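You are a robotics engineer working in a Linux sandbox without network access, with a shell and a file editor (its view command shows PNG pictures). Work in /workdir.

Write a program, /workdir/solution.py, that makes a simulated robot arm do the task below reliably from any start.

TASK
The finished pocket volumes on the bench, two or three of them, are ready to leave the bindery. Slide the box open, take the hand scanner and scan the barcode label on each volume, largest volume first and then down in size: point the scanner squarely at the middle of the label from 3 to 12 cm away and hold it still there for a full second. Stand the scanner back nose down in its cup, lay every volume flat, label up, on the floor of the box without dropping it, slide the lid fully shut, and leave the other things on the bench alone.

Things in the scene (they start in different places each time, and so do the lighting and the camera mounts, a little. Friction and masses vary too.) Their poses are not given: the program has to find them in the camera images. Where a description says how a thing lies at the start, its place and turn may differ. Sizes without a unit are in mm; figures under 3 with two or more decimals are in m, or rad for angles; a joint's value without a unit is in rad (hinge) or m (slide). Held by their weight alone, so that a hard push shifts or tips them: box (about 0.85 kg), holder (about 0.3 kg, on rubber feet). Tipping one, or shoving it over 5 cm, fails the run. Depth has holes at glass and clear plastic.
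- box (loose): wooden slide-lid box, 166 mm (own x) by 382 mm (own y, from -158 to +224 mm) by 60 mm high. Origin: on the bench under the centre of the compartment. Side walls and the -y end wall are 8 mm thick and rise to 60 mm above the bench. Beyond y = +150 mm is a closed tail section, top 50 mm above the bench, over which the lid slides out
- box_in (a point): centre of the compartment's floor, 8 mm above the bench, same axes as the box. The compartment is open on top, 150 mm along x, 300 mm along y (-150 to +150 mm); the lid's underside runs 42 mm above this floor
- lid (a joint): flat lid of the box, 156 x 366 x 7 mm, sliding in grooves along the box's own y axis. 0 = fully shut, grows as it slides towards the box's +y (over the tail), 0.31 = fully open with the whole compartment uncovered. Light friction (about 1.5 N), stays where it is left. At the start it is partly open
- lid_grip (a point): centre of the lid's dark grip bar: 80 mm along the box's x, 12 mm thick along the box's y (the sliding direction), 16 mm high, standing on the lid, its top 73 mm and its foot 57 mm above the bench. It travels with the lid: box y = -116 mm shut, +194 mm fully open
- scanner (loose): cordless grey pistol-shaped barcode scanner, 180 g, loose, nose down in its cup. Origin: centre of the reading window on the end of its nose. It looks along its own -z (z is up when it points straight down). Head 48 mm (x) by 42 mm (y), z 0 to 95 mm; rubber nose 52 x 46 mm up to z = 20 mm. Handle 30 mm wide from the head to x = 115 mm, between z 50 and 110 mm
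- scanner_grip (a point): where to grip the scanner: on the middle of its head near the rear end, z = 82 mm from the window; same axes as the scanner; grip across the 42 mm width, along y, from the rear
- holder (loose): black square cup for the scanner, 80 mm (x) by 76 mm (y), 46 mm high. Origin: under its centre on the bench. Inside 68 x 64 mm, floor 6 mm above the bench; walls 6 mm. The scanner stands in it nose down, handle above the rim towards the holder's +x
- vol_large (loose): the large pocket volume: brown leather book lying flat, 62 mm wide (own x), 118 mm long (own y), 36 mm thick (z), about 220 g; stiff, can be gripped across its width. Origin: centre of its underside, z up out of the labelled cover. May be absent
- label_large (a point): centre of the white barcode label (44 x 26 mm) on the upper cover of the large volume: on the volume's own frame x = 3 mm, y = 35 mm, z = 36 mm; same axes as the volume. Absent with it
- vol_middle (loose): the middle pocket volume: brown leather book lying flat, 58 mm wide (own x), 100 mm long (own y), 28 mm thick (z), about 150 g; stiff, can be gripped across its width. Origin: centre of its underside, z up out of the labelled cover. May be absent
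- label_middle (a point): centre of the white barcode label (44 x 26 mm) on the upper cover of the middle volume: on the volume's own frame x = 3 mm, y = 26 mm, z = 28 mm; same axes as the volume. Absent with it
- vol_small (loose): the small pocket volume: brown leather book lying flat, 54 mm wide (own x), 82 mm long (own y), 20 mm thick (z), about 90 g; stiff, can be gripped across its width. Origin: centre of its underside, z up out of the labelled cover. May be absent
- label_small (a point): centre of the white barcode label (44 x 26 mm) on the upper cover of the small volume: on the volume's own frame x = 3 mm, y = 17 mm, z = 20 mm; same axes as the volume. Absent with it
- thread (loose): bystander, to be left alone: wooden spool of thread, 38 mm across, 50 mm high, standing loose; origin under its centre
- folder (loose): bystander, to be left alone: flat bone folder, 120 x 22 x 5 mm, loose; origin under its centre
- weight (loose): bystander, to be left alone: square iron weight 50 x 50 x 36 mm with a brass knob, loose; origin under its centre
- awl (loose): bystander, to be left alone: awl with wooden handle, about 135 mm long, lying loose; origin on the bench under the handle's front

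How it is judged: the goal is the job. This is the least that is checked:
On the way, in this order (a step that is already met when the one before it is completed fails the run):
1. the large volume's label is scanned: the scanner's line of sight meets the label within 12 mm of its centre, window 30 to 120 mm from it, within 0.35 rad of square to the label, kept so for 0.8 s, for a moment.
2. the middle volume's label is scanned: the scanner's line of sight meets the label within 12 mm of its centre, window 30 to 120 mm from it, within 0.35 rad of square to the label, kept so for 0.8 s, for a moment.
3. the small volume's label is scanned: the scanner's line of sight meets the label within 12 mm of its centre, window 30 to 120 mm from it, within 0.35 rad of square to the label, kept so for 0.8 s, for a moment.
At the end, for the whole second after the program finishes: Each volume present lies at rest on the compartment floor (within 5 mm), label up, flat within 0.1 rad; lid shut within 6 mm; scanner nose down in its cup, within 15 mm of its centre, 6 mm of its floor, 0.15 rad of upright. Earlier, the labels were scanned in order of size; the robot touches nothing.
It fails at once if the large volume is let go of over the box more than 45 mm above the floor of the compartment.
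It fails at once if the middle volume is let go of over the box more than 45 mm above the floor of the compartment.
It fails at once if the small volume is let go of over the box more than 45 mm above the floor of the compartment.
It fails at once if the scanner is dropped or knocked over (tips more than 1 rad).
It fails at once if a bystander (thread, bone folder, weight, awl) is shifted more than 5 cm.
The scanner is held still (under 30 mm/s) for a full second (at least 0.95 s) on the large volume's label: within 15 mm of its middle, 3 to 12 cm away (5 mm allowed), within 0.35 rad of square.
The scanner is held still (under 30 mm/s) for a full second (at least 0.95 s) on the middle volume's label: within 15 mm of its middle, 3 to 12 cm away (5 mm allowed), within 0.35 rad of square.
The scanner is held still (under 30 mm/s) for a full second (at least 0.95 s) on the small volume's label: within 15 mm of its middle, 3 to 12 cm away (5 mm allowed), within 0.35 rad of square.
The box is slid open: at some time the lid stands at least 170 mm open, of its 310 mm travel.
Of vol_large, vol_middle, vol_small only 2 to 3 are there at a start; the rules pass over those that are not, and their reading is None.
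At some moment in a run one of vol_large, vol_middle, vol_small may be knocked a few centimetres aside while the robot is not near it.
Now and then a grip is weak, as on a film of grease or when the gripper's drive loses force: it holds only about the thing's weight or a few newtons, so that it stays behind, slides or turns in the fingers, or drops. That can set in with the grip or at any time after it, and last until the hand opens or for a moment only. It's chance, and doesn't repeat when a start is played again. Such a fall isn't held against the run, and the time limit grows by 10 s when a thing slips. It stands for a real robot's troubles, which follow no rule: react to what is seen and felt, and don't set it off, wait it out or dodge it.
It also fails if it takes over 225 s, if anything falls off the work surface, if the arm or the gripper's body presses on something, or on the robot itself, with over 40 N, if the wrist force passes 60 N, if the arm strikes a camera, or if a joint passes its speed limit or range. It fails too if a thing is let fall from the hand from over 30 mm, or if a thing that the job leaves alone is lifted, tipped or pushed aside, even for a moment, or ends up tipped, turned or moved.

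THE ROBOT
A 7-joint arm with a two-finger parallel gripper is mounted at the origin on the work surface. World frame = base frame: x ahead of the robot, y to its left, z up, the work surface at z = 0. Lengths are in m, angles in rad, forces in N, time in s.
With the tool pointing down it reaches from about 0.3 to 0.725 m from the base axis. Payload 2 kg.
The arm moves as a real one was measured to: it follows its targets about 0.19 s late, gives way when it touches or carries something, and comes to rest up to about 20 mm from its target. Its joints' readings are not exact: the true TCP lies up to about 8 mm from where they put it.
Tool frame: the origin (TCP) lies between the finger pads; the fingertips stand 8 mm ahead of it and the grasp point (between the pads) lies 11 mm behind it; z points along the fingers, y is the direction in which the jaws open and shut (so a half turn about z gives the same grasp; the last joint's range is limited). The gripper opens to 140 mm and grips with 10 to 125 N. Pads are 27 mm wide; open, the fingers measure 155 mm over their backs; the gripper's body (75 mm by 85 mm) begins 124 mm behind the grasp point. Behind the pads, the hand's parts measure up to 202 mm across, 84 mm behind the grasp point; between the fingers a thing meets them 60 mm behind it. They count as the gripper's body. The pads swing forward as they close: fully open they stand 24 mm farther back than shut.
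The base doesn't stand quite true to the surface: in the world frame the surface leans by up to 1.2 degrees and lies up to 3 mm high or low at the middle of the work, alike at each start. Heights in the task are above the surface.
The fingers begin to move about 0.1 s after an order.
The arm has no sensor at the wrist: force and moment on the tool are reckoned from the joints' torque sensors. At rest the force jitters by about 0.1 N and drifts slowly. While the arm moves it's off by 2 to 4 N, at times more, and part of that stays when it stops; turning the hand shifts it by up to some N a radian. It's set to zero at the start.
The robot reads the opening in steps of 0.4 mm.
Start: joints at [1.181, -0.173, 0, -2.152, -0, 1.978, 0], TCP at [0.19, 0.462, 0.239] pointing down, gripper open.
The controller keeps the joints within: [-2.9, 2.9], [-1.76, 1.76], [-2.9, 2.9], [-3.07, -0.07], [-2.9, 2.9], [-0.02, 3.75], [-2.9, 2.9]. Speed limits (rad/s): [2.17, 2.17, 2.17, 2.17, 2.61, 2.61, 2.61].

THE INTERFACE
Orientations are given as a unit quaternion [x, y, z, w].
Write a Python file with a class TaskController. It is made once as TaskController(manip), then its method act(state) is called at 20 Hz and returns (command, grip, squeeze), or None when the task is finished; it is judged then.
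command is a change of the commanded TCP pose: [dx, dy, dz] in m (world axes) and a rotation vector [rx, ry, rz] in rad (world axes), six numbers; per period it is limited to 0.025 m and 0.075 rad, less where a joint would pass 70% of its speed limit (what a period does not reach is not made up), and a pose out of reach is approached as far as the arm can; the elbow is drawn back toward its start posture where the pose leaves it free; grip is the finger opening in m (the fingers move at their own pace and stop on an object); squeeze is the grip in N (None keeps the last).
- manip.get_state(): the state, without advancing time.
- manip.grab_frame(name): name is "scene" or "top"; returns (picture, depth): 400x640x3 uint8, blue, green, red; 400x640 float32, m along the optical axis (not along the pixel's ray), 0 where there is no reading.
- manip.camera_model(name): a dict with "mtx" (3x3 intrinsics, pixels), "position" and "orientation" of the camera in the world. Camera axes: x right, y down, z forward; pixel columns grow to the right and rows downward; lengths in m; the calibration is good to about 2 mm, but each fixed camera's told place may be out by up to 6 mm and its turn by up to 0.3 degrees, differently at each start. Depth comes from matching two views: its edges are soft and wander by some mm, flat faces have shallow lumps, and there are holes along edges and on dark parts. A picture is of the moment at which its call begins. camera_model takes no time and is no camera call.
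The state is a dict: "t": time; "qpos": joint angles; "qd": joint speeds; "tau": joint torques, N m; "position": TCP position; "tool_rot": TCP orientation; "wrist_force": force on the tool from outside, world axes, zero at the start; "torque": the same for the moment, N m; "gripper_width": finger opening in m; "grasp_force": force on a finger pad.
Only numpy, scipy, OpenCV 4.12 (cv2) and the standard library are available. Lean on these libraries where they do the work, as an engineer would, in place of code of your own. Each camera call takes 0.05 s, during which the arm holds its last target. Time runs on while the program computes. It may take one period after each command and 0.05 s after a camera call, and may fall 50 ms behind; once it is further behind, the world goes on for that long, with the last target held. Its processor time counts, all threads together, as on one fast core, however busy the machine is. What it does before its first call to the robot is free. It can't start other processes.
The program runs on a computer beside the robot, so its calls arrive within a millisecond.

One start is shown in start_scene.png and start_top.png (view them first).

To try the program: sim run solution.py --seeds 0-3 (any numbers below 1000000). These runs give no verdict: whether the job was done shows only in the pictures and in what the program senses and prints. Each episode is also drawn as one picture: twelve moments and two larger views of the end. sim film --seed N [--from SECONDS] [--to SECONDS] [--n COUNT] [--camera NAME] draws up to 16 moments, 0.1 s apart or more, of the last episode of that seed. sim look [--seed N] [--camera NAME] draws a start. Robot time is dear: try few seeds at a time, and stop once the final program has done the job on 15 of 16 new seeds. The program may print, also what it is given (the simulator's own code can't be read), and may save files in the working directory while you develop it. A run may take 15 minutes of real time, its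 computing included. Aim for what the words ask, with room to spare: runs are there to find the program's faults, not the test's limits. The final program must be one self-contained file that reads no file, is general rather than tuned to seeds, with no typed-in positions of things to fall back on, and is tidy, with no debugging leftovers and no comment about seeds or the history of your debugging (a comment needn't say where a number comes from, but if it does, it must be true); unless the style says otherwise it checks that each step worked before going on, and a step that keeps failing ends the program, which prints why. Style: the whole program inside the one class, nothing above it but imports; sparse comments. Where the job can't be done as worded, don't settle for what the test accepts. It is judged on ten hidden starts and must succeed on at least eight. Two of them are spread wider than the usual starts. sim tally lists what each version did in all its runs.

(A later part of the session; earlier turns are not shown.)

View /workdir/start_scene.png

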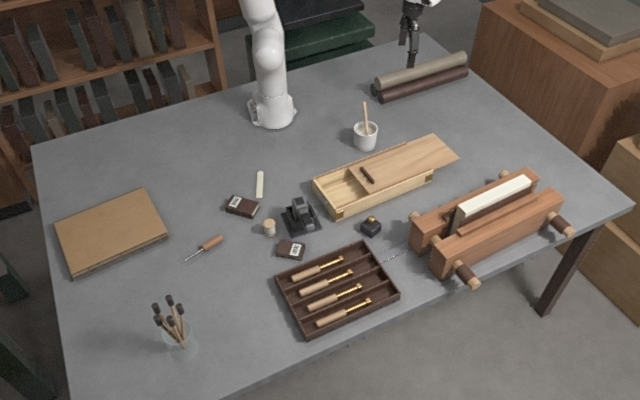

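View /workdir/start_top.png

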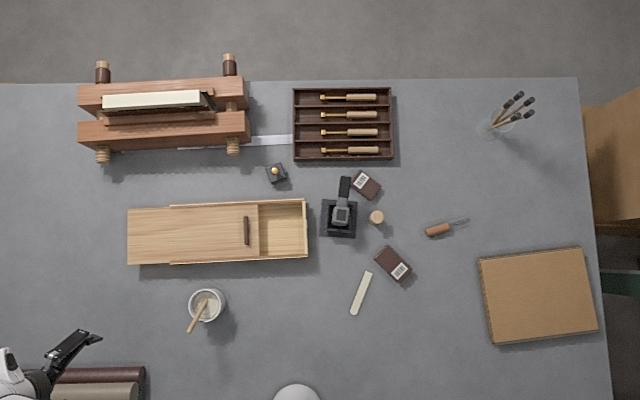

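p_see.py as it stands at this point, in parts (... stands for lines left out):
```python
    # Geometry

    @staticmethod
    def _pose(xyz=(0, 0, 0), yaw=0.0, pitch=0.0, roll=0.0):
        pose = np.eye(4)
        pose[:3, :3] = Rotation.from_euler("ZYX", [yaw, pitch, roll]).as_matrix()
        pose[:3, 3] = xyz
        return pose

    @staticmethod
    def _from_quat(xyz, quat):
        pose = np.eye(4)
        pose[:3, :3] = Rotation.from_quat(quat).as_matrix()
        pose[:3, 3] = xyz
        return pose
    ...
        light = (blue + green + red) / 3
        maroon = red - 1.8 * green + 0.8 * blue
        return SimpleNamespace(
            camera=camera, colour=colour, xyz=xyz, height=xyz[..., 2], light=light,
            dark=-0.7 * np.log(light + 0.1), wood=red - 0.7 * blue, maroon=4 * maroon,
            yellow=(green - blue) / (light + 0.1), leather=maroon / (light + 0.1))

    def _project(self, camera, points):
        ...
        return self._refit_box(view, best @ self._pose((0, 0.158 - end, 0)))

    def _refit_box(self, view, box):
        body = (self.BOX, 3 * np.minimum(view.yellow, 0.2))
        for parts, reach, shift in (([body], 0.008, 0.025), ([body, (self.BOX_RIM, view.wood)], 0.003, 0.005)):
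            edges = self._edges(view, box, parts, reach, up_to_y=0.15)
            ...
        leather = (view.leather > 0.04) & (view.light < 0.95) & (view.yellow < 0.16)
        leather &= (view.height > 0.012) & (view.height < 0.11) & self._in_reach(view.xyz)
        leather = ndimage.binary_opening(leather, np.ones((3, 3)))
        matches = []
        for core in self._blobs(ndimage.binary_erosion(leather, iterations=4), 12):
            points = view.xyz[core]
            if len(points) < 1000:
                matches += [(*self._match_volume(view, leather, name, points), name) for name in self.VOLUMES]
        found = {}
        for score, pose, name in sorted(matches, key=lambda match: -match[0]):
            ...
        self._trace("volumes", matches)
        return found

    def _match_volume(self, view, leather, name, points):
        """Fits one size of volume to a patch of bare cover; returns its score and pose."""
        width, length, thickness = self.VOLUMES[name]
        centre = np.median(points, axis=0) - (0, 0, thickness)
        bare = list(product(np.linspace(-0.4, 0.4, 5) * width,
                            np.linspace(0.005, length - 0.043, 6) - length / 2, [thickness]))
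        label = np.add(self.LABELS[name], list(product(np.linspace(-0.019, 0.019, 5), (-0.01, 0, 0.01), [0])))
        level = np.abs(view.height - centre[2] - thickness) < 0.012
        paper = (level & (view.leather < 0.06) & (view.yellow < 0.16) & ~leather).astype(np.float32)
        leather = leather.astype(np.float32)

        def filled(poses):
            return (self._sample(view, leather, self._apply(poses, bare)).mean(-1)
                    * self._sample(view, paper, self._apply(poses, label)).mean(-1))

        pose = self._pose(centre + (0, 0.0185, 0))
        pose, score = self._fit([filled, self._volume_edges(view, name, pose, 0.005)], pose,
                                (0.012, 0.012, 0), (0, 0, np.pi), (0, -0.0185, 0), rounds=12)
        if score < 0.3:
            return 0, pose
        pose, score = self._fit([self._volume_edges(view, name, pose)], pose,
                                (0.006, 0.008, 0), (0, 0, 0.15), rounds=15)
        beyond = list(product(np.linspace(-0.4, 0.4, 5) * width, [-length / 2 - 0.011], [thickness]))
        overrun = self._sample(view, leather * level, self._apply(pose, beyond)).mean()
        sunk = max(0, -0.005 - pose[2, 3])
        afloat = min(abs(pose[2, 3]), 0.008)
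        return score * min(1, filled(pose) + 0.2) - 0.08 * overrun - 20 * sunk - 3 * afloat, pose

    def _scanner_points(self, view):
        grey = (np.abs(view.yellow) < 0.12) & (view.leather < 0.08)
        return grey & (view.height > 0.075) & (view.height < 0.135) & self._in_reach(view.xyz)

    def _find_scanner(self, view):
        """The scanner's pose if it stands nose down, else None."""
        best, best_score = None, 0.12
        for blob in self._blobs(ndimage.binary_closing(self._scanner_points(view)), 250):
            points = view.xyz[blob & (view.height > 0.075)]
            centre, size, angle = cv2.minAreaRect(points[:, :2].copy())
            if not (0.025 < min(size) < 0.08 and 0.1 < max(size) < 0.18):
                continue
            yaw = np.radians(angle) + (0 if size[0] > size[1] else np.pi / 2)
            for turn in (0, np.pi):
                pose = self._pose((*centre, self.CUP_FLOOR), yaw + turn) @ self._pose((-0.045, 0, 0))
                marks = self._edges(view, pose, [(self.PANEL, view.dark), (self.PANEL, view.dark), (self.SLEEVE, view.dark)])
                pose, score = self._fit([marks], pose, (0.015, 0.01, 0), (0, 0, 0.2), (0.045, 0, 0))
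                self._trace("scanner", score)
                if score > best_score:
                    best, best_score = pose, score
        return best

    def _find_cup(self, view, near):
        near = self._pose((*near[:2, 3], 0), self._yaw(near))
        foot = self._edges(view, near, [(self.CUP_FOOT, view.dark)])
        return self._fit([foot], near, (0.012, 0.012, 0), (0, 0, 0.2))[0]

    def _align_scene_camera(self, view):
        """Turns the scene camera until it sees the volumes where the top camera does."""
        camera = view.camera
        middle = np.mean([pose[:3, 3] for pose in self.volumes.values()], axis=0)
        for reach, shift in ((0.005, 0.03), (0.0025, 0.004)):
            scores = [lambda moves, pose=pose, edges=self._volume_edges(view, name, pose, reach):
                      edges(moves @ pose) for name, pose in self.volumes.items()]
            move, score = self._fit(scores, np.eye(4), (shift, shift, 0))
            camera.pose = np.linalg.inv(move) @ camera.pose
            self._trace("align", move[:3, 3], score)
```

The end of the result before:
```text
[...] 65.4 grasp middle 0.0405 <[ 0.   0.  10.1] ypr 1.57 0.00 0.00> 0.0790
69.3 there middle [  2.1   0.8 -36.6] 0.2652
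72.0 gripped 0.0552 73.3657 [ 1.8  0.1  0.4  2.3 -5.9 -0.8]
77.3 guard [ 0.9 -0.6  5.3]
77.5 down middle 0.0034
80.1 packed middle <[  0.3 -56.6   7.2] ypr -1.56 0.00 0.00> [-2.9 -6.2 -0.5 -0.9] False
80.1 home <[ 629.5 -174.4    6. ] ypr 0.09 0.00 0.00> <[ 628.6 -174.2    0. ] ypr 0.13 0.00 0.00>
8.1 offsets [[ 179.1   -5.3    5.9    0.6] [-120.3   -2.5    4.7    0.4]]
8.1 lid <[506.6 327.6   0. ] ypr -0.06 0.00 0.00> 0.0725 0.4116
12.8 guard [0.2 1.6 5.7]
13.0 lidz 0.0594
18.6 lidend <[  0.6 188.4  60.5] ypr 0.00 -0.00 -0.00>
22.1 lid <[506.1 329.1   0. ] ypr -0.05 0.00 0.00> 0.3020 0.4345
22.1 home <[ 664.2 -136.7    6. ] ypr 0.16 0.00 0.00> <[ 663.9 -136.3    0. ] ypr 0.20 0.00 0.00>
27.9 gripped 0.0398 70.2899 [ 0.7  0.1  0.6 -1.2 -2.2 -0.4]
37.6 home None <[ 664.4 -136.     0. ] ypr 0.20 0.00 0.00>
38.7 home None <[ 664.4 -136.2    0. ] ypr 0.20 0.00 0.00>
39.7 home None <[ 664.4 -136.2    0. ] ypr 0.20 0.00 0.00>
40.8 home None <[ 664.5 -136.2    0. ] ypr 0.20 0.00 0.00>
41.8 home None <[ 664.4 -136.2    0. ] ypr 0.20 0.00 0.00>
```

```bash
cd /workdir; for s in 4 5 6; do python3 lg.py $s | grep -e lid | tail -4; done; python3 lg.py 4 29.8 30.5 3; python3 lg.py 6 29.1 29.8 2; cat > t5.py <<'E'
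from rp import *
c=ctl();ims=[]
for s in range(7):
    ls=[l for l in load(s) if l[1]=='lid']
    for l in {0:ls[3::2],2:ls[3::2]}.get(s,ls[-1:]):
      v=view(c,s,'top',l[0]);out=[]
      lin=v.yellow*(v.light+.1)
      for parts in ([(c.BOX,3*np.minimum(v.yellow,.2)),(c.BOX_RIM,v.wood)],[(c.BOX,3*np.minimum(lin,.15)),(c.BOX_RIM,v.wood)],[(c.BOX,3*lin),(c.BOX_RIM,v.wood)],[(c.BOX,3*lin),(c.BOX_RIM,v.light)],[(c.BOX,2*v.yellow),(c.BOX_RIM,v.light)]):
        b=c._fit([c._edges(v,l[2],parts,.003,.15)],l[2],(.007,.007,0),(0,0,.02))[0]
        out.append((c._find_bar(v,b)[0]+.116,*(b-l[2])[:2,3]))
      print(s,fm(np.array(out)))
v=view(c,7,'top',38);ims=[crop(c,v,(.52,-.25,0),[],130,6)]
v.colour=np.dstack([np.nan_to_num(v.height)*25]*3);ims.append(crop(c,v,(.52,-.25,0),[],130,6));sheet(ims,2)
E
python3 t5.py
```

View /workdir/pics/g.png

```text
81.1 lid <[561.6 271.5   0. ] ypr -0.09 0.00 0.00> 0.3090 0.3062
86.4 lidz 0.0713
93.6 lidend <[   1.  -117.1   67.4] ypr 0.00 -0.00 0.00>
96.3 lid <[564.3 270.6   0. ] ypr -0.09 0.00 0.00> -0.0020 0.2998
97.8 lid <[470.8 181.    0. ] ypr -0.05 0.00 0.00> 0.3020 0.4390
103.1 lidz 0.0688
110.1 lidend <[  -0.1 -116.1   65.4] ypr 0.00 -0.00 0.00>
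112.7 lid <[470.7 177.1   0. ] ypr -0.06 0.00 0.00> -0.0020 0.2041
80.1 lid <[494.2 269.    0. ] ypr -0.02 0.00 0.00> 0.3030 0.4109
85.2 lidz 0.0673
92.3 lidend <[   0.6 -117.3   67.2] ypr -0.00 -0.00 0.00>
94.9 lid <[494.8 268.6   0. ] ypr -0.03 0.00 0.00> 0.0000 0.3389
29.83 <[ 592.  -300.4  185.9] ypr 1.15 0.00 0.01> e [ 1.7  3.5  2.3  3.1 -8.   4.6] F [ 2.8  0.6 -1. ] T [  7.9 -33.6  19.5] w40.2 g69.0
29.98 <[ 597.5 -317.6  181.3] ypr 1.21 -0.00 0.01> e [-0.6  3.   1.9  1.4 -6.1  2. ] F [ 3.3 -0.6 -1.1] T [-10.4 -48.1  20.6] w40.2 g69.0
30.13 <[ 598.7 -316.5  169.6] ypr 1.23 -0.00 0.02> e [ -0.9  -2.9   1.1  -7.4 -17.   -5.3] F [ 1.9  1.8 -1.4] T [ 20.6 -26.6  17. ] w40.2 g69.0
30.28 <[ 602.2 -314.2  159.4] ypr 1.24 -0.01 0.02> e [ -4.4  -5.4  -0.5  -9.4 -17.7 -11.3] F [ 2.2  2.1 -3.6] T [ 33.5 -25.3  11.8] w41.4 g21.0
30.43 <[ 604.  -318.   154.5] ypr 1.24 -0.01 0.01> e [-6.1 -1.6  0.4 -4.6 -7.5 -7.4] F [ 3.   1.5 -2. ] T [ 20.3 -37.3  17.6] w41.4 g21.0
29.13 <[ 467.3 -105.7  163.8] ypr 1.05 -0.01 -0.00> e [ 7.8 -1.8  0.6 -1.2  4.6 -8.5] F [-1.7 -3.1 -1.5] T [-58.   34.1 -53.5] w40.2 g69.4
29.23 <[ 468.4 -106.   160. ] ypr 1.05 -0.00 -0.00> e [ 6.7 -1.6  2.7 -1.3  2.8 -8.8] F [-0.2 -0.7 -2.3] T [-10.4  15.5  -8.8] w40.2 g69.4
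29.33 <[ 469.8 -106.3  159.1] ypr 1.05 -0.00 -0.00> e [ 5.2 -1.2  3.5 -1.4  2.3 -8.8] F [-1.8  0.8 -0.7] T [-17.   23.9 -20.4] w40.2 g69.4
29.43 <[ 472.5 -106.9  160.5] ypr 1.05 -0.01 -0.00> e [ 2.6 -0.6  2.1 -0.6  5.6 -8.8] F [-0.8  0.3 -1.8] T [  0.8  24.1 -12.4] w41.8 g10.3
29.53 <[ 475.3 -107.6  162.5] ypr 1.05 -0.01 -0.01> e [-0.2  0.   0.   0.5 10.3 -8.7] F [-0.9  1.  -3.2] T [ 44.6  40.  -12. ] w41.8 g10.2
29.63 <[ 477.1 -108.   163.7] ypr 1.05 -0.01 -0.01> e [-2.   0.5 -1.2  1.1 13.  -8.6] F [ 0.5  0.8 -2.6] T [29.1 16.6  8.8] w41.8 g10.2
29.73 <[ 477.4 -108.1  163.5] ypr 1.05 -0.01 -0.01> e [-2.3  0.6 -1.   1.  12.6 -8.6] F [-0.4 -1.4 -1.5] T [-23.3  16.5 -22.4] w39.8 g70.6
0 [[-2.   0.   0. ] [-2.  -1.4  2.2] [-2.  -1.6  2.7] [-2.  -2.1  2.6] [-2.  -2.4  0.6]]
0 [[ 6.   0.   0. ] [ 4.5 -1.6  2.2] [ 4.  -1.9  2.7] [ 4.  -2.3  2.7] [ 5.5 -2.3  0.8]]
0 [[-2.   0.   0. ] [-2.  -1.5  2.3] [-2.  -1.6  2.9] [-2.  -2.3  2.9] [-2.  -2.5  0.9]]
1 [[ 1.5 -0.   0.1] [ 0.5  1.6  1.5] [-0.5  1.1  2. ] [ 0.   0.8  1.8] [ 1.   0.6  0.8]]
2 [[-2.   0.   0. ] [-2.   1.5  2. ] [-2.   1.5  3.3] [-2.   1.8  3.3] [-2.   1.5  1.3]]
2 [[6.5 0.  0. ] [4.  1.8 2.3] [3.  1.8 3.3] [2.5 2.1 3.4] [4.5 1.9 1.8]]
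2 [[-2.   0.3  1.1] [ 2.5  1.1  3.4] [ 1.5  1.3  4.6] [ 1.5  1.4  4.8] [ 3.   1.3  2.9]]
3 [[-0.5 -0.  -0.2] [-1.   2.   0.7] [-1.5  1.7  1.3] [-1.5  0.7  1.2] [-1.5  0.4  0.9]]
4 [[-2.   0.1 -0.1] [-2.   1.4  0.4] [-2.   1.   0.6] [-2.   0.7  0.6] [-2.   0.2  0.2]]
5 [[-2.   0.1 -0.1] [-1.   1.6  1.7] [-1.5  1.2  2.6] [-1.5  1.3  2.4] [ 1.   1.2  0.1]]
6 [[ 0.   0.   0. ] [-1.   0.4  0.7] [-0.5  0.6  0.6] [-0.5  0.3  0.6] [ 0.   0.1  0.1]]
```

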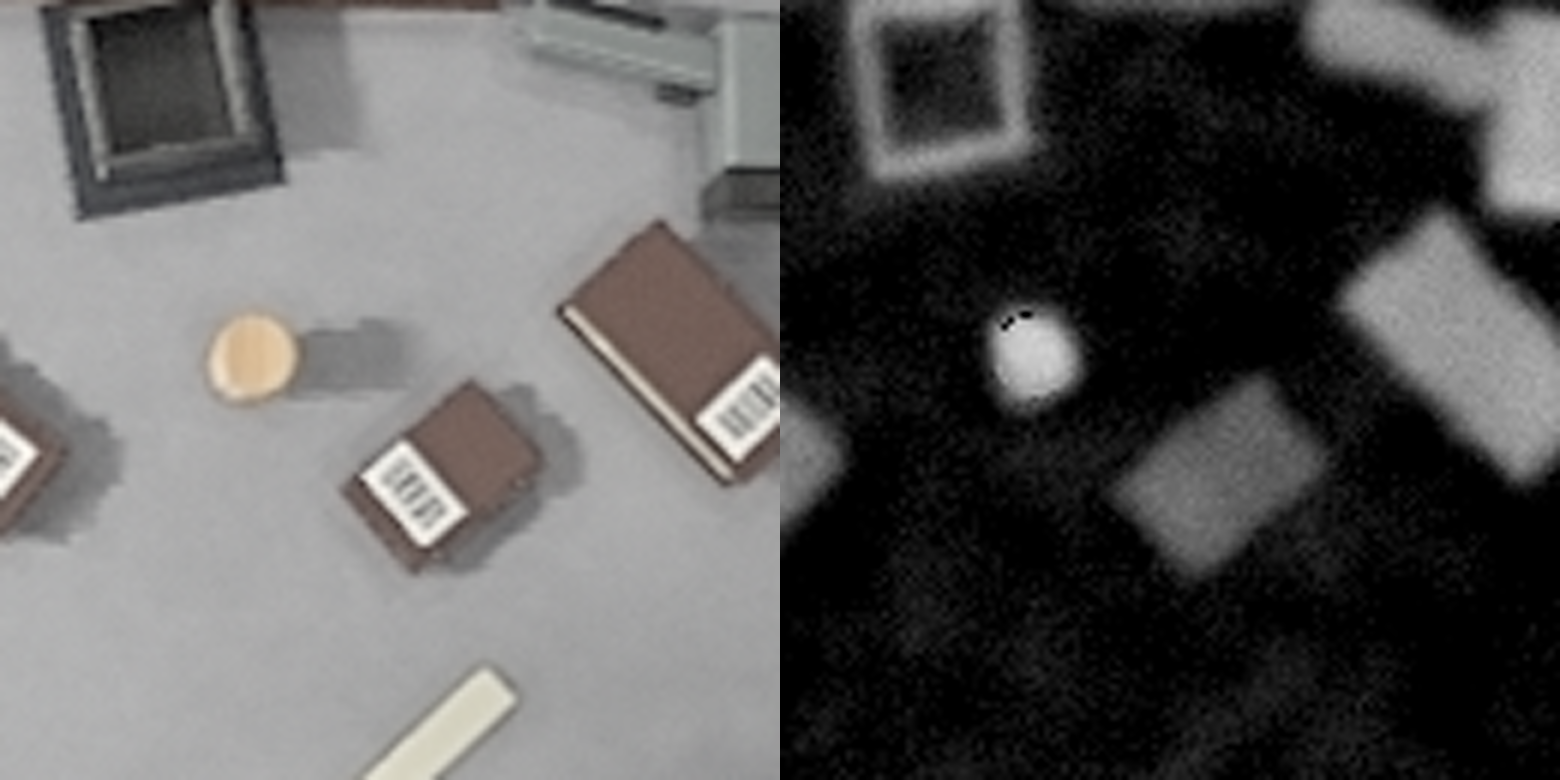

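```bash
cd /workdir; python3 - <<'E'
from ed import *
sub('p_see.py','body = (self.BOX, 3 * np.minimum(view.yellow, 0.2))','body = (self.BOX, 3 * np.minimum(view.yellow * (view.light + 0.1), 0.18))')
sub('p_see.py','''        matches = []
''','''        matches = []
''')
meth('p_see.py','_match_volume','''
    def _match_volume(self, view, leather, name, points):
        """Fits one size of volume to a patch of bare cover; returns its score and pose."""
        width, length, thickness = self.VOLUMES[name]
        across = np.linspace(-0.4, 0.4, 5) * width
        bare = list(product(across, np.linspace(0.005, length - 0.043, 6) - length / 2, [thickness]))
        beyond = list(product(across, [-length / 2 - 0.011], [thickness]))
        label = np.add(self.LABELS[name], list(product(np.linspace(-0.019, 0.019, 5), (-0.01, 0, 0.01), [0])))
        middle = np.mean(bare, axis=0)
        pose = self._pose(np.median(points, axis=0) - middle)
        paper = (view.height > 0.008) & (view.leather < 0.06) & (view.yellow < 0.16) & ~leather
        paper, leather = paper.astype(np.float32), leather.astype(np.float32)

        def filled(poses):
            return (self._sample(view, leather, self._apply(poses, bare)).mean(-1)
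                    * self._sample(view, paper, self._apply(poses, label)).mean(-1))

        pose, score = self._fit([filled, self._volume_edges(view, name, pose, 0.005)], pose,
                                (0.012, 0.012, 0), (0, 0, np.pi), middle, rounds=12)
        if score < 0.3:
            return 0, pose
        cover = np.vstack([bare, label]) * (0.8, 0.8, 1)
        heights = self._sample(view, view.smooth_height, self._apply(pose, cover))
        slope = np.linalg.lstsq(np.c_[cover[:, :2], np.ones(len(cover))], heights, rcond=None)[0]
        if np.hypot(slope[0] * width, slope[1] * length) > 0.013:
            lean = self._pose(middle, 0, -np.arctan(slope[0]), np.arctan(slope[1]))
            pose = pose @ lean @ self._pose(-middle)
        pose, score = self._fit([self._volume_edges(view, name, pose)], pose,
                                (0.006, 0.008, 0), (0, 0, 0.15), rounds=15)
        overrun = self._sample(view, leather, self._apply(pose, beyond)).mean()
        sunk = max(0, -0.005 - pose[2, 3])
        afloat = min(abs(pose[2, 3]), 0.008)
        return score * min(1, filled(pose) + 0.2) - 0.08 * overrun - 20 * sunk - 3 * afloat, pose
''')
sub('p_see.py','''height=xyz[..., 2], light=light,
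''','''height=xyz[..., 2], light=light,
            smooth_height=cv2.medianBlur(np.nan_to_num(xyz[..., 2]), 5),
''')
meth('p_see.py','_scanner_points','''
    def _grey_things(self, view, low, high):
        grey = (np.abs(view.yellow) < 0.1) & (view.leather < 0.06)
        return grey & (view.height > low) & (view.height < high) & self._in_reach(view.xyz)
''')
meth('p_see.py','_find_scanner','''
    def _find_scanner(self, view):
        """The scanner's pose if it stands nose down, else None."""
        best, best_score = None, 0.2
        for blob in self._blobs(ndimage.binary_closing(self._grey_things(view, 0.07, 0.135), iterations=3), 250):
            points = view.xyz[blob & (view.height > 0.07)]
            centre, size, angle = cv2.minAreaRect(points[:, :2].copy())
            if not (0.025 < min(size) < 0.08 and 0.1 < max(size) < 0.18):
                continue
            yaw = np.radians(angle) + (0 if size[0] > size[1] else np.pi / 2)
            for turn in (0, np.pi):
                pose = self._pose((*centre, self.CUP_FLOOR), yaw + turn) @ self._pose((-0.045, 0, 0))
                marks = [self._edges(view, pose, [(block, view.dark)]) for block in (self.PANEL, self.SLEEVE)]
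                pose, score = self._fit(marks, pose, (0.015, 0.01, 0), (0, 0, 0.2), (0.045, 0, 0))
                tops = self._apply(pose, [self.PANEL[0], self.SLEEVE[0]])
                head, handle = self._sample(view, view.smooth_height, tops)
                self._trace("scanner", score, head, handle)
                if score > best_score and abs(head - handle) < 0.01:
                    best, best_score = pose, score
        return best

    def _find_fallen_scanner(self, view):
        from_cup = self._distance(self._apply(np.linalg.inv(self.cup), view.xyz), *self.CUP)
        new = (view.height > self.first_top.smooth_height + 0.01) | ((from_cup < 0.1) & (view.height > 0.06))
        mask = self._grey_things(view, 0.018, 0.16) & new & (from_cup > 0.008) & ~self._arm(view)
        blobs = self._blobs(ndimage.binary_closing(ndimage.binary_opening(mask), iterations=2), 200)
        if not blobs:
            raise RuntimeError("the scanner was not found")
        blob = max(blobs, key=np.count_nonzero)
        points = view.xyz[ndimage.binary_erosion(blob) & mask]
        body = self._surface(points, self.SCANNER)
        shape = cv2.GaussianBlur(blob.astype(np.float32), (0, 0), 1)
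        centre = self._pose(points.mean(0) * (1, 1, 0))
        corners = [np.add(block[0], np.multiply(block[1], side))
                   for block in self.SCANNER for side in product((-0.5, 0.5), repeat=3)]
        fits = []
        for pitch, roll in ((0, np.pi / 2), (0, -np.pi / 2), (0.25, 0), (0.65, 0), (-np.pi / 2, 0), (np.pi, 0)):
            rest = self._pose(pitch=pitch, roll=roll) @ self._pose((-0.03, 0, -0.06))
            rest[2, 3] -= self._apply(rest, corners)[:, 2].min()
            pose = self._fit([lambda moves: body(moves @ rest)], centre, (0.03, 0.03, 0.015), (0, 0, np.pi))[0] @ rest
            outline = self._edges(view, pose, [(block, shape) for block in self.SCANNER]
                                  + [(self.SCANNER[1], view.dark)], 0.004)
            fits.append(self._fit([body, outline], pose, [0.01] * 3, [0.25] * 3, (0.03, 0, 0.06), rounds=20))
        self._trace("fallen", fits)
        return max(fits, key=lambda fit: fit[1])[0]

    @staticmethod
    def _arm(view):
        return ndimage.maximum_filter(view.height > 0.2, 13)
''')
sub('p_head.py','    CUP_FOOT','    CUP = ((0, 0, 0.023), (0.080, 0.076, 0.046))\n    CUP_FOOT')
sub('p_main.py','''        arm = ndimage.maximum_filter(view.height > 0.2, 13)
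''','')
sub('p_main.py','& ~arm &','& ~self._arm(view) &')
sub('p_main.py','''        self.top, self.scene = self._view("top", 4), self._view("scene", 4)
''','''        self.top = self.first_top = self._view("top", 4)
        self.scene = self._view("scene", 4)
''')
sub('p_main.py','''        smooth = cv2.medianBlur(np.nan_to_num(self.top.height), 5)
        tops = self._sample(self.top, smooth,''','''        tops = self._sample(self.top, self.top.smooth_height,''')
meth('p_main.py','_calibrate','''
    def _calibrate(self):
        """Measures how far the hand is from where the joints put it, at both ends of the work area.

        The top camera gives the line on which the fingertips lie, and a touch gives their height.
        """
        self.grip = 0.0
        lid = self.box @ self._pose((0, self.BAR_SHUT + self._lid_opening() + 0.07, 0.057))
        middle = np.mean([pose[:3, 3] for pose in self.volumes.values()], axis=0)
        bench = self._free_spot(self.obstacles, self._pose(middle), (0.05, 0.05, 0))
        offsets = []
        for y, surface in ((0.22, lid), (-0.18, bench)):
            told, seen = yield from self._attempt("sight the fingertips", self._sight_fingertips, y, [])
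            rise = yield from self._attempt("feel for the height", self._touch, surface, seen - told)
            ray = self.cameras["top"].pose[:3, 3] - seen
            offsets.append(np.r_[told[1], seen - told + ray * rise / ray[2]])
        before = self._hand()
        self.offsets = np.array(offsets)
        self.target = self._stepped(self.target, self._gap(before, self._hand()))
        self._trace("offsets", self.offsets)

    def _touch(self, surface, offset):
        """Touches a surface; returns how much higher the fingertips are than offset puts them."""
        contact = self._pose(surface[:3, 3] - offset + (0, 0, 0.008), self._yaw(surface))
        above = self._at_height(contact, contact[2, 3] + 0.03)
        yield from self._travel(above)
        short = yield from self._set_down(contact)
        yield from self._move([above], 0.1)
        self._trace("touch", surface, short)
        if abs(short) > 0.011:
            raise RuntimeError("the touch does not agree with the cameras")
        return -short
''')
sub('p_main.py','return np.r_[hand[1, 3], (seen - hand)[:3, 3]]','return hand[:3, 3], seen[:3, 3]')
sub('p_main.py','0.055, guard=7)','0.05, guard=8)')
sub('p_main.py','z - 0.014)], 0.018, guard=5)','z - 0.016)], 0.018, guard=7.5)')
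sub('p_main.py','''            if (calm - self.force) @ way > guard or -self.force @ way > 30:''','''            touched = way[2] < -0.7 and not self._holding() and self.state["grasp_force"] > 2
            if touched or (calm - self.force) @ way > guard or -self.force @ way > 30:''')
meth('p_main.py','_use_scanner','''
    def _use_scanner(self):
        if self._scanner_is_home() and not self.unscanned:
            return
        if self.scanner is None:
            yield from self._attempt("stand the scanner up", self._right_scanner, tries=4)
        trouble = yield from self._trouble_in(self._scan_all())
        if self._holding():
            yield from self._put_scanner_down()
        yield from self._withdraw(0.07)
        if trouble:
            raise trouble
        if not self._scanner_is_home():
            raise RuntimeError("the scanner does not stand in its cup")

    def _scan_all(self):
        yield from self._take_scanner()
        while self.unscanned:
            yield from self._scan(self.unscanned[0])
            self.unscanned.pop(0)
''')
sub('p_main.py','''    def _survey(self):''','''    @staticmethod
    def _trouble_in(step):
        try:
            yield from step
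        except RuntimeError as failure:
            return failure

    def _survey(self):''')
meth('p_main.py','_slide_lid','''
    def _slide_lid(self, goal, tolerance):
        trouble = yield from self._trouble_in(self._push_bar(goal))
        yield from self._withdraw(0.036)
        opening = self._lid_opening()
        if abs(opening - goal) > tolerance:
            raise trouble or RuntimeError(f"the lid stands {opening * 1000:.0f} mm open")
''')
sub('p_main.py','def _push_bar(self, start, goal)','def _push_bar(self, goal)')
sub('p_main.py','''        self.grip, self.squeeze = 0.044, 20
''','''        start = self._lid_opening()
        self.grip, self.squeeze = 0.044, 20
''')
meth('p_main.py','_take_scanner','''
    def _take_scanner(self):
        grip = self._pose((0.006, 0, 0.066))
        grasp = self.scanner @ grip
        self.grip = 0.07
        yield from self._travel(grasp @ self._pose((0, 0, 0.06)))
        yield from self._grasp(grasp, 0.042)
        self.held = np.linalg.inv(grip)
        above = grasp[:3, 3] + (0, 0, 0.09)
        yield from self._move([grasp @ self._pose((0, 0, 0.07))], 0.08)
        yield from self._move([self._pose(above, self._side_on(above))], 0.08)
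        yield from self._settle(0.004)
        self._sight_scanner(self._view("scene"))
''')
meth('p_main.py','_sight_scanner','''
    def _sight_scanner(self, view):
        """Updates the scanner's pose in the hand, and objects if the hold is no longer good."""
        if not self._holding():
            raise RuntimeError("the scanner slipped out of the hand")
        self.held = self._find_held_scanner(view, self._hand(), self.held)
        if self.held is None or self._tilt(self.held) > 0.3:
            raise RuntimeError("the scanner has turned in the fingers")
        if self.state["grasp_force"] < 0.3 * self.squeeze:
            raise RuntimeError("the grip on the scanner has gone weak")
''')
sub('p_see.py','''    def _find_fallen_scanner(''','''    def _find_held_scanner(self, view, hand, held):
        """The scanner's pose in the hand, where it can only slide and turn between the pads, or None."""
        pivot = (0, 0, 0.075)

        def refined(pose, shift, turn):
            marks = self._edges(view, pose, [(self.SLEEVE, view.dark), (self.NOSE_SIDE, view.dark)])
            return self._fit([marks], pose, (shift, 0, shift), (0, turn, 0), pivot)

        seen, score = refined(hand @ held, 0.008, 0.12)
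        change = np.linalg.inv(hand @ held) @ seen
        aside = change[0, 3] - self.SCAN_DISTANCE * change[0, 2]
        self._trace("inhand", hand, held, np.linalg.inv(hand) @ seen, score)
        if score > 0.25 and abs(aside) < 0.0065 and abs(change[2, 3]) < 0.007 and self._tilt(change) < 0.1:
            return held
        points = view.xyz[np.linalg.norm(view.xyz - hand[:3, 3], axis=-1) < 0.14]
        local = self._apply(np.linalg.inv(hand), points)
        points = points[(np.abs(local[:, 1]) < 0.03) & (points[:, 2] > 0.06)
                        & (self._finger_distance(local, 0.042) > 0.008)]
        fits = [refined(seen, 0.016, 0.3), (seen, score)]
        if len(points) > 50:
            body = self._surface(points, self.SCANNER)
            fits.append(refined(self._fit([body], seen, (0.025, 0, 0.03), (0, 1.4, 0), pivot)[0], 0.016, 0.3))
        seen, score = max(fits, key=lambda fit: fit[1])
        self._trace("MOVED", np.linalg.inv(hand) @ seen, [fit[1] for fit in fits])
        return np.linalg.inv(hand) @ seen if score > 0.2 else None

    def _find_fallen_scanner(''')
meth('p_main.py','_return_scanner','''
    def _put_scanner_down(self):
        """Into the cup or, if the scanner sits too badly in the hand for that, on to the bench."""
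        if self.held is not None and self._tilt(self.held) < 0.5:
            home = self.cup @ self._pose((0, 0, self.CUP_FLOOR)) @ np.linalg.inv(self.held)
            yield from self._travel(self._at_height(home, home[2, 3] + 0.06), hang=0.08, radius=0.05)
            yield from self._settle(0.002)
            short = yield from self._set_down(home)
            self._trace("cupdown", short)
            if short < 0.03:
                return
        spot = self._free_spot(self.obstacles, self._pose(self.target[:3, 3], 0.8), (0.16, 0.1, 0))
        spot = spot @ self._pose((-0.02, 0, 0))
        yield from self._travel(self._at_height(spot, 0.15), hang=0.13)
        yield from self._move([self._at_height(spot, 0.035)], 0.03, guard=7)

    def _right_scanner(self):
        trouble = yield from self._trouble_in(self._move_fallen_scanner())
        yield from self._withdraw(0.075)
        self.scanner = self._find_scanner(self.top)
        if self.scanner is None:
            raise trouble or RuntimeError("it is not on its nose yet")

    def _move_fallen_scanner(self):
        """Stands the scanner on a free spot with a slanting grip, or first lays it where that grip has room."""
        scanner = self._find_fallen_scanner(self.top)
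        up = scanner[2, :3]
        lean = np.arctan2(up[0], up[2])
        if abs(up[1]) > 0.7:
            width, yaw = 0.05, np.sign(up[1]) * np.pi / 2
            slanting, plumb = self._pose((0, 0, 0.022), yaw, 0.96), self._pose((0, 0, 0.028), yaw, np.pi / 2)
        elif abs(lean) < 2:
            width = 0.042
            slanting = self._pose((0, 0, 0.064), 0, lean * 0.45)
            plumb = self._pose((0, 0, 0.064 if lean < 0 else 0.03), 0, lean)
        else:
            raise RuntimeError("the scanner lies upside down")
        local = self._apply(np.linalg.inv(scanner), self.obstacles)
        others = self.obstacles[np.min([self._distance(local, *block) for block in self.SCANNER], axis=0) > 0.015]
        room = self._finger_distance(self._apply(np.linalg.inv(scanner @ slanting), others), width + 0.024).min()
        wrist = self._apply(scanner @ slanting, [(0, 0, 0.34)])[0]
        stand = room > 0 and 0.36 < np.hypot(*wrist[:2]) < 0.72
        grip = slanting if stand else plumb
        off_radial = self._yaw(scanner @ grip) - self._bearing(scanner)
        if np.cos(off_radial) < 0:
            grip, off_radial = grip @ self._pose(yaw=np.pi), off_radial + np.pi
        grasp = scanner @ grip
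        place = self._pose(pitch=-0.04) @ grip if stand else grasp
        spot = self._free_spot(others, self._pose(scanner[:3, 3]), (0.18, 0.18, 0))
        heading = self._bearing(spot) + np.sign(np.sin(off_radial)) * np.pi / 2
        place = self._stepped(place, np.r_[(spot - place)[:2, 3], 0, 0, 0, heading - self._yaw(place)])
        self._trace("right", stand, room, scanner, grasp, place)
        self.grip = width + 0.024
        yield from self._travel(grasp @ self._pose((0, 0, 0.07)), hang=0.05)
        yield from self._grasp(grasp, width)
        yield from self._move([self._at_height(grasp, grasp[2, 3] + 0.08)], 0.08)
        yield from self._travel(self._at_height(place, place[2, 3] + 0.06), hang=0.08, radius=0.12)
        yield from self._settle(0.003)
        yield from self._set_down(place)
''')
sub('p_main.py','hang=0.066, radius=0.05','hang=0.08, radius=0.05')
sub('p_main.py','def _grasp(self, pose, width, squeeze)','def _grasp(self, pose, width, squeeze=70)')
sub('p_main.py','self._grasp(grasp, span, 70)','self._grasp(grasp, span)')
meth('p_see.py','_wrap','''
    @staticmethod
    def _bearing(pose):
        return np.arctan2(pose[1, 3], pose[0, 3])
''')
sub('p_main.py','np.arctan2(volume[1, 3], volume[0, 3]) / 2','self._bearing(volume) / 2')
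meth('p_main.py','_free_spot','''
    def _free_spot(self, obstacles, near, size):
        """A pose on the bench, turned like near and close to it, with room around a footprint of this size."""
        near = self._pose((*near[:2, 3], 0), self._yaw(near))
        points = self._apply(np.linalg.inv(near), obstacles)
        cell, cells = 0.005, 240
        taken, edges, _ = np.histogram2d(points[:, 0], points[:, 1], cell * (np.arange(cells + 1) - cells / 2))
        blocked = ndimage.maximum_filter(taken > 1, np.round(np.divide(size[:2], cell)).astype(int))
        room = cell * ndimage.distance_transform_edt(~blocked)
        grid = np.dstack(np.meshgrid(edges[:-1], edges[:-1], [0], indexing="ij"))
        spots = self._apply(near, grid)
        usable = (np.abs(np.linalg.norm(spots, axis=-1) - 0.5) < 0.15) & (spots[..., 0] > 0.15) & (spots[..., 1] < 0.1)
        merit = np.minimum(room, 0.04) - 0.06 * np.linalg.norm(grid, axis=-1) + usable - 0.1 * blocked
        return near @ self._pose(grid.reshape(-1, 3)[np.argmax(merit)])
''')
meth('p_main.py','_withdraw','''
    def _withdraw(self, opening):
        self.grip = max(self.grip, opening)
        yield from self._wait(0.45, servo=False)
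        if self._tilt(self.target) > 0.15:
            yield from self._move([self.target @ self._pose((0, 0, 0.06))], 0.08)
        yield from self._look()
''')
sub('p_main.py','''            try:
                yield from self._carry(name)
            except RuntimeError as failure:
                trouble = failure
''','''            trouble = yield from self._trouble_in(self._carry(name))
''')
sub('p_main.py','''        points = self._apply(np.linalg.inv(volume), self._neighbours(name))
''','''        floor = np.mgrid[-0.08:0.08:0.008, -0.08:0.08:0.008, 0:1].reshape(3, -1).T + (*volume[:2, 3], 0.003)
        points = self._apply(np.linalg.inv(volume), np.vstack([self._neighbours(name), floor]))
''')
sub('p_main.py','yield from self._travel(self._at_height(grasp, grasp[2, 3] + 0.06))','yield from self._travel(grasp @ self._pose((0, 0, 0.06)))')
sub('p_main.py','for goal in (place @ grip, grasp):','for goal in (place @ grip, spare @ grip):')
sub('p_main.py','''        if span == width:
            place = self.box @ self._pose((0, self.slots[name], self.BOX_FLOOR), -self._yaw(grip))
        else:
            place = self._free_spot(self._neighbours(name), volume, self.VOLUMES[name])
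''','''        place = spare = self._free_spot(self._neighbours(name), volume, self.VOLUMES[name])
        if span == width:
            place = self.box @ self._pose((0, self.slots[name], self.BOX_FLOOR), -self._yaw(grip))
        yield from self._move([self._at_height(grasp, grasp[2, 3] + 0.035)], 0.07)
        if not self._holding():
            raise RuntimeError("it stayed behind")
''')
E
sed -i 's/^MODES=.*/MODES={-216:(7,.5,.05),-129:(11,.5,.05),-136:(6,.5,.05),-67:(6,.25,.0423)}/' x2.py
./run.sh 7-10 x2.py;  for s in 7 8 9 10; do python3 lg.py $s | grep -E 'touch|offs|lid|down|right|MOVED|home|packed'; done
```

```text
seed 7: ran (219.97 s, 5.02 s of it while the program computed)
  peaks : {'wrist_N': 14.36, 'joint_speed': 0.7}
    inject (6, 0.5, 0.05) 40.6333
    51.9 s: a try to scan the labels failed: the scanner slipped out of the hand
    117.9 s: a try to scan the labels failed: the scanner does not stand in its cup
    157.5 s: a try to scan the labels failed: the scanner does not stand in its cup
    177.7 s: a try to scan the labels failed: the scanner does not stand in its cup
    198.1 s: a try to scan the labels failed: the scanner does not stand in its cup
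    218.5 s: a try to scan the labels failed: the scanner does not stand in its cup
    Stopped: could not scan the labels: the scanner does not stand in its cup
seed 8: stopped at 245.01 s: out of time (245.01 s, 18.3 s of it while the program computed)
  peaks : {'wrist_N': 16.34, 'joint_speed': 0.71}
    inject (7, 0.5, 0.05) 38.8
    49.1 s: a try to scan the labels failed: the scanner slipped out of the hand
    69.0 s: a try to stand the scanner up failed: it is not on its nose yet
    86.3 s: a try to stand the scanner up failed: it is not on its nose yet
    104.0 s: a try to stand the scanner up failed: it is not on its nose yet
    121.0 s: a try to stand the scanner up failed: it is not on its nose yet
    121.0 s: a try to scan the labels failed: could not stand the scanner up: it is not on its nose yet
    138.3 s: a try to stand the scanner up failed: it is not on its nose yet
    155.4 s: a try to stand the scanner up failed: it is not on its nose yet
    172.7 s: a try to stand the scanner up failed: it is not on its nose yet
    189.9 s: a try to stand the scanner up failed: it is not on its nose yet
    189.9 s: a try to scan the labels failed: could not stand the scanner up: it is not on its nose yet
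    207.1 s: a try to stand the scanner up failed: it is not on its nose yet
    224.1 s: a try to stand the scanner up failed: it is not on its nose yet
    241.3 s: a try to stand the scanner up failed: it is not on its nose yet
seed 9: stopped at 225.01 s: out of time (225.01 s, 15.47 s of it while the program computed)
  peaks : {'wrist_N': 10.9, 'joint_speed': 0.71}
    inject (11, 0.5, 0.05) 39.05
    54.9 s: a try to scan the labels failed: the scanner slipped out of the hand
    74.0 s: a try to stand the scanner up failed: it is not on its nose yet
    91.1 s: a try to stand the scanner up failed: the fingers closed to 0 mm with 0 N
    106.7 s: a try to stand the scanner up failed: the fingers closed to 0 mm with 0 N
    122.4 s: a try to stand the scanner up failed: the fingers closed to 0 mm with 0 N
    122.4 s: a try to scan the labels failed: could not stand the scanner up: the fingers closed to 0 mm with 0 N
    138.0 s: a try to stand the scanner up failed: the fingers closed to 0 mm with 0 N
    153.5 s: a try to stand the scanner up failed: the fingers closed to 0 mm with 0 N
    169.1 s: a try to stand the scanner up failed: the fingers closed to 0 mm with 0 N
    184.6 s: a try to stand the scanner up failed: the fingers closed to 0 mm with 0 N
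    184.6 s: a try to scan the labels failed: could not stand the scanner up: the fingers closed to 0 mm with 0 N
    200.3 s: a try to stand the scanner up failed: the fingers closed to 0 mm with 0 N
    215.8 s: a try to stand the scanner up failed: the fingers closed to 0 mm with 0 N
seed 10: ran (141.57 s, 6.12 s of it while the program computed)
  peaks : {'wrist_N': 14.58, 'joint_speed': 0.71}
    inject (6, 0.25, 0.0423) 39.275
    Done: volumes scanned and packed, scanner in its cup, lid shut.
seed 7 drawn, picture: /workdir/pics/film_36_7.png
seed 8 drawn, picture: /workdir/pics/film_36_8.png
seed 9 drawn, picture: /workdir/pics/film_36_9.png
seed 10 drawn, picture: /workdir/pics/film_36_10.png
4 run
0.1 lid <[505.9 328.4   0. ] ypr -0.06 0.00 0.00> 0.0715 0.4225
10.7 touch <[507.6 354.   57. ] ypr -0.06 0.00 0.00> -0.0049
19.3 touch <[ 587.2 -260.6    0. ] ypr 0.00 0.00 0.00> -0.0047
19.3 offsets [[ 179.1   -5.7    4.8    5.3] [-119.9   -2.5    4.8    5.2]]
19.3 lid <[506.  328.6   0. ] ypr -0.06 0.00 0.00> 0.0715 0.4194
25.7 lidz 0.0640
31.4 lidend <[  1.  188.5  65.1] ypr -0.00 -0.00 0.00>
34.8 lid <[504.4 331.7   0. ] ypr -0.04 0.00 0.00> 0.3025 0.4430
34.8 home <[ 664.2 -136.7    6. ] ypr 0.16 0.00 0.00> <[ 664.  -136.4    0. ] ypr 0.20 0.00 0.00>
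43.1 MOVED <[-13.8   0.  -88.8] ypr 0.00 0.04 0.00> [0.2193 0.1926 0.2339]
51.9 home None <[ 664.3 -136.3    0. ] ypr 0.20 0.00 0.00>
51.9 right True 0.0146 <[ 466.7 -380.6   26. ] ypr 0.21 -0.15 -1.42> <[ 461.7 -359.4   29.3] ypr -1.44 -0.45 0.17> <[ 246.7 -415.6   22. ] ypr -2.55 0.96 0.07>
84.4 MOVED <[-12.2   0.  -79.9] ypr -0.00 -0.01 -0.00> [0.3766 0.2401 0.3766]
115.1 cupdown -0.0079
117.9 home None <[ 664.3 -136.     0. ] ypr 0.22 0.00 0.00>
117.9 home None <[ 664.3 -136.     0. ] ypr 0.22 0.00 0.00>
117.9 right True 0.0069 <[ 661.  -104.8    7.3] ypr 0.32 0.00 0.04> <[ 662.1 -107.4   71.2] ypr 0.32 0.00 0.04> <[ 246.  -414.8   63.9] ypr 0.54 -0.04 0.00>
145.2 MOVED <[ -5.5   0.  -73.6] ypr 0.00 -0.00 0.00> [0.3397 0.3397 0.3398]
150.2 cupdown 0.0381
157.5 home <[392.1  30.    6. ] ypr 0.81 0.00 0.00> <[ 666.5 -132.7    0. ] ypr 0.32 0.00 0.00>
157.5 home <[392.1  30.    6. ] ypr 0.81 0.00 0.00> <[ 666.6 -132.9    0. ] ypr 0.32 0.00 0.00>
168.4 cupdown 0.0451
177.7 home <[ 299.1 -434.9    6. ] ypr 0.82 0.00 0.00> <[ 666.5 -133.1    0. ] ypr 0.32 0.00 0.00>
177.7 home <[ 299.1 -434.9    6. ] ypr 0.82 0.00 0.00> <[ 666.5 -133.1    0. ] ypr 0.32 0.00 0.00>
185.9 MOVED <[ -9.    0.  -75.1] ypr -0.00 0.01 0.00> [0.3395 0.3341 0.3392]
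190.9 cupdown 0.0366
198.1 home <[384.9  27.6   6. ] ypr 0.80 0.00 0.00> <[ 667.  -133.1    0. ] ypr 0.32 0.00 0.00>
198.1 home <[384.9  27.6   6. ] ypr 0.80 0.00 0.00> <[ 667. -133.    0.] ypr 0.32 0.00 0.00>
209.1 cupdown 0.0451
218.5 home <[ 300.2 -435.2    6. ] ypr 0.82 0.00 0.00> <[ 666.9 -133.1    0. ] ypr 0.32 0.00 0.00>
0.1 lid <[541.8 253.2   0. ] ypr 0.07 0.00 0.00> 0.1505 0.4519
10.8 touch <[534.8 357.4  57. ] ypr 0.07 0.00 0.00> -0.0015
19.4 touch <[ 422.2 -247.     0. ] ypr 0.00 0.00 0.00> -0.0023
19.4 offsets [[ 240.2   -7.3   -0.4    4.6] [-180.3   -4.7    2.6    5.2]]
19.4 lid <[541.8 253.1   0. ] ypr 0.07 0.00 0.00> 0.1505 0.4527
25.4 lidz 0.0639
29.7 lidend <[  1.2 188.3  65.1] ypr 0.00 -0.00 0.00>
32.9 lid <[542.3 253.5   0. ] ypr 0.07 0.00 0.00> 0.3045 0.4770
32.9 home <[ 633.4 -217.7    6. ] ypr -0.33 0.00 0.00> <[ 634.5 -216.4    0. ] ypr -0.28 0.00 0.00>
42.0 MOVED <[  2.9   0.  -82.7] ypr 0.00 -0.15 0.00> [0.2052 0.1913 0.1952]
49.1 home None <[ 645. -221.    0.] ypr -0.35 0.00 0.00>
49.1 right False -0.0063 <[ 490.8 -171.2   36.3] ypr -2.26 -0.25 -1.56> <[ 512.6 -188.9   36.5] ypr -0.68 -0.01 -0.25> <[ 225.8 -411.2   36.5] ypr -2.64 -0.01 -0.25>
69.0 right False -0.0055 <[ 256.9 -402.3   23.8] ypr 2.64 -1.55 -2.05> <[ 231.9 -418.8   23.5] ypr -2.56 0.00 0.02> <[ 161.9 -327.3   23.5] ypr -2.68 0.00 0.02>
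86.3 right False -0.0084 <[ 194.  -324.4   25.7] ypr -2.59 -1.50 2.95> <[ 166.  -334.9   23.5] ypr 0.36 0.00 0.01> <[ 229.  -404.4   23.5] ypr 0.52 0.00 0.01>
104.0 right False -0.0012 <[ 256.4 -398.9   23.4] ypr 2.05 -1.55 -1.58> <[ 229.7 -412.5   23.4] ypr 0.47 0.00 -0.02> <[ 156.4 -318.9   23.4] ypr 0.46 0.00 -0.02>
121.0 home None <[ 645. -221.    0.] ypr -0.35 0.00 0.00>
121.0 right False -0.0072 <[ 190.2 -316.6   27.6] ypr -2.59 -1.48 3.02> <[ 163.1 -329.    25. ] ypr 0.43 0.00 0.01> <[ 225.2 -401.6   25. ] ypr 0.51 0.00 0.01>
138.3 right False -0.0122 <[ 254.4 -396.1   23.9] ypr 2.85 -1.54 -2.39> <[ 227.6 -409.5   23.2] ypr 0.46 -0.00 -0.02> <[ 164.4 -316.1   23.2] ypr 0.48 -0.00 -0.02>
155.4 right False -0.0053 <[ 195.6 -313.    27. ] ypr -2.55 -1.49 2.92> <[ 167.7 -323.8   24.6] ypr 0.37 0.00 0.02> <[ 230.6 -408.    24.6] ypr 0.51 0.00 0.02>
172.7 right False -0.0093 <[ 258.  -403.8   22.9] ypr 1.57 -1.53 -1.13> <[ 230.8 -416.5   23.5] ypr 0.44 0.00 -0.04> <[ 158.  -318.8   23.5] ypr 0.46 0.00 -0.04>
189.9 home None <[ 645. -221.    0.] ypr -0.35 0.00 0.00>
189.9 right False -0.0006 <[ 188.7 -316.    26.7] ypr -2.77 -1.50 3.13> <[ 160.7 -326.4   24.7] ypr 0.36 0.00 0.00> <[ 228.7 -411.    24.7] ypr 0.51 0.00 0.00>
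207.1 right False -0.0133 <[ 256.6 -405.    24.9] ypr -2.14 -1.54 2.59> <[ 229.7 -418.2   24.1] ypr 0.45 0.00 0.02> <[ 161.6 -325.    24.1] ypr 0.46 0.00 0.02>
224.1 right False -0.0089 <[ 193.1 -320.5   27.5] ypr -2.73 -1.48 3.13> <[ 165.6 -332.3   24.9] ypr 0.40 0.00 0.00> <[ 228.1 -400.5   24.9] ypr 0.52 0.00 0.00>
241.3 right False -0.0004 <[ 260.9 -394.5   23.5] ypr 2.45 -1.54 -1.93> <[ 234.9 -409.6   23.2] ypr 0.52 0.00 -0.03> <[ 155.9 -314.5   23.2] ypr 0.46 0.00 -0.03>
0.1 lid <[557.9 262.9   0. ] ypr 0.07 0.00 0.00> 0.0400 0.4027
10.4 touch <[558.3 256.8  57. ] ypr 0.07 0.00 0.00> 0.0012
18.9 touch <[ 468.  -186.1    0. ] ypr 0.00 0.00 0.00> -0.0027
18.9 offsets [[ 260.2    2.     9.     3.1] [-180.5    2.5    9.     1.9]]
18.9 lid <[558.  262.8   0. ] ypr 0.07 0.00 0.00> 0.0400 0.4036
23.6 lidz 0.0639
29.9 lidend <[  0.6 188.3  65.2] ypr 0.00 -0.00 0.00>
33.2 lid <[557.6 263.9   0. ] ypr 0.07 0.00 0.00> 0.3000 0.4529
33.2 home <[ 595.9 -129.     6. ] ypr -0.29 0.00 0.00> <[ 596.4 -129.3    0. ] ypr -0.25 0.00 0.00>
42.0 MOVED <[-11.8   0.  -74.1] ypr 0.00 0.01 0.00> [0.2991 0.2990 0.2737]
54.9 home None <[ 597.1 -129.4    0. ] ypr -0.25 0.00 0.00>
54.9 right False 0.0531 <[ 616.2 -350.9   19.9] ypr 1.79 0.05 1.55> <[ 643.5 -344.8   20.4] ypr 0.22 -0.02 -0.05> <[ 251.2 -405.9   20.4] ypr 0.56 -0.02 -0.05>
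74.0 right True 0.0780 <[ 227.6 -432.3   20.8] ypr 2.11 0.01 1.56> <[ 246.5 -420.9   21. ] ypr -2.61 -0.60 0.02> <[ 227.6 -412.3   22. ] ypr -2.69 0.96 -0.07>
91.1 right True 0.0772 <[ 227.6 -432.8   21.7] ypr 2.13 0.01 1.57> <[ 246.2 -421.1   21.7] ypr -2.59 -0.61 0.02> <[ 222.6 -412.8   22. ] ypr -2.70 0.96 -0.07>
106.7 right True 0.0780 <[ 227.5 -432.9   21.3] ypr 2.12 0.00 1.58> <[ 246.2 -421.3   21.2] ypr -2.59 -0.62 0.00> <[ 222.5 -412.9   22. ] ypr -2.70 0.96 -0.07>
122.4 home None <[ 597.1 -129.4    0. ] ypr -0.25 0.00 0.00>
122.4 right True 0.0758 <[ 227.2 -433.2   20.1] ypr 2.13 0.01 1.55> <[ 245.8 -421.4   20.6] ypr -2.59 -0.59 0.01> <[ 217.2 -413.2   22. ] ypr -2.71 0.96 -0.07>
138.0 right True 0.0783 <[ 227.  -432.4   21.2] ypr 2.12 0.02 1.56> <[ 245.7 -420.9   21.5] ypr -2.60 -0.60 0.03> <[ 217.  -412.4   22. ] ypr -2.71 0.96 -0.07>
153.5 right True 0.0780 <[ 227.4 -431.9   19.3] ypr 2.13 0.01 1.55> <[ 246.1 -420.3   19.8] ypr -2.59 -0.59 0.01> <[ 227.4 -411.9   22. ] ypr -2.69 0.96 -0.07>
169.1 right True 0.0784 <[ 227.4 -432.4   19.7] ypr 2.13 0.02 1.55> <[ 246.1 -420.7   20.2] ypr -2.59 -0.59 0.02> <[ 212.4 -412.4   22. ] ypr -2.72 0.96 -0.07>
184.6 home None <[ 597.1 -129.5    0. ] ypr -0.25 0.00 0.00>
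184.6 right True 0.0773 <[ 227.5 -432.4   20.9] ypr 2.11 0.01 1.56> <[ 246.3 -421.1   21.2] ypr -2.61 -0.60 0.02> <[ 222.5 -412.4   22. ] ypr -2.70 0.96 -0.07>
200.3 right True 0.0789 <[ 226.8 -432.1   20.7] ypr 2.11 0.01 1.57> <[ 245.7 -420.9   20.7] ypr -2.61 -0.61 0.01> <[ 226.8 -412.1   22. ] ypr -2.70 0.96 -0.07>
215.8 right True 0.0783 <[ 228.1 -432.4   21. ] ypr 2.14 0.02 1.56> <[ 246.7 -420.6   21.2] ypr -2.59 -0.60 0.02> <[ 223.1 -412.4   22. ] ypr -2.70 0.96 -0.07>
0.1 lid <[492.9 190.7   0. ] ypr -0.09 0.00 0.00> 0.1000 0.3390
10.9 touch <[497.6 244.4  57. ] ypr -0.09 0.00 0.00> -0.0029
19.4 touch <[ 473.3 -300.2    0. ] ypr 0.00 0.00 0.00> -0.0014
19.4 offsets [[ 260.3   -5.5    8.8   -0.5] [-119.4   -3.1    7.7   -2.9]]
19.4 lid <[492.9 190.8   0. ] ypr -0.09 0.00 0.00> 0.1000 0.3382
25.1 lidz 0.0638
30.3 lidend <[  0.3 188.   65.3] ypr -0.00 -0.00 -0.00>
33.4 lid <[494.1 190.7   0. ] ypr -0.08 0.00 0.00> 0.3035 0.3816
33.4 home <[565.4 -64.    6. ] ypr -0.06 0.00 0.00> <[562.4 -67.    0. ] ypr -0.05 0.00 0.00>
42.0 MOVED <[ -9.9   0.  -69.2] ypr 0.00 -0.01 -0.00> [0.2220 0.2222 0.2223]
69.9 cupdown -0.0023
72.3 home <[565.8 -67.4   6. ] ypr -0.05 0.00 0.00> <[562.4 -67.    0. ] ypr -0.05 0.00 0.00>
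87.2 down large 0.0024
89.8 packed large <[ 4.9 82.6  9.1] ypr -1.52 0.00 0.00> [-1.  -1.6 -0.1 -3.3] False
105.7 down middle 0.0008
108.3 packed middle <[ 1.  -4.9  8.5] ypr 1.56 0.00 0.00> [ 0.6 -0.1 -2.1 -3.7] False
122.2 down small 0.0008
124.7 packed small <[  0.2 -87.    6.1] ypr -1.53 0.00 0.00> [-6.1 -3.9 -2.2 -7.5] False
124.7 home <[565.8 -67.4   6. ] ypr -0.05 0.00 0.00> <[562.4 -67.    0. ] ypr -0.05 0.00 0.00>
124.7 lid <[494.2 190.7   0. ] ypr -0.08 0.00 0.00> 0.3035 0.3849
130.3 lidz 0.0644
137.4 lidend <[   0.2 -117.3   64.7] ypr 0.00 -0.00 0.00>
140.1 lid <[494.1 190.6   0. ] ypr -0.08 0.00 0.00> -0.0020 0.3358
```

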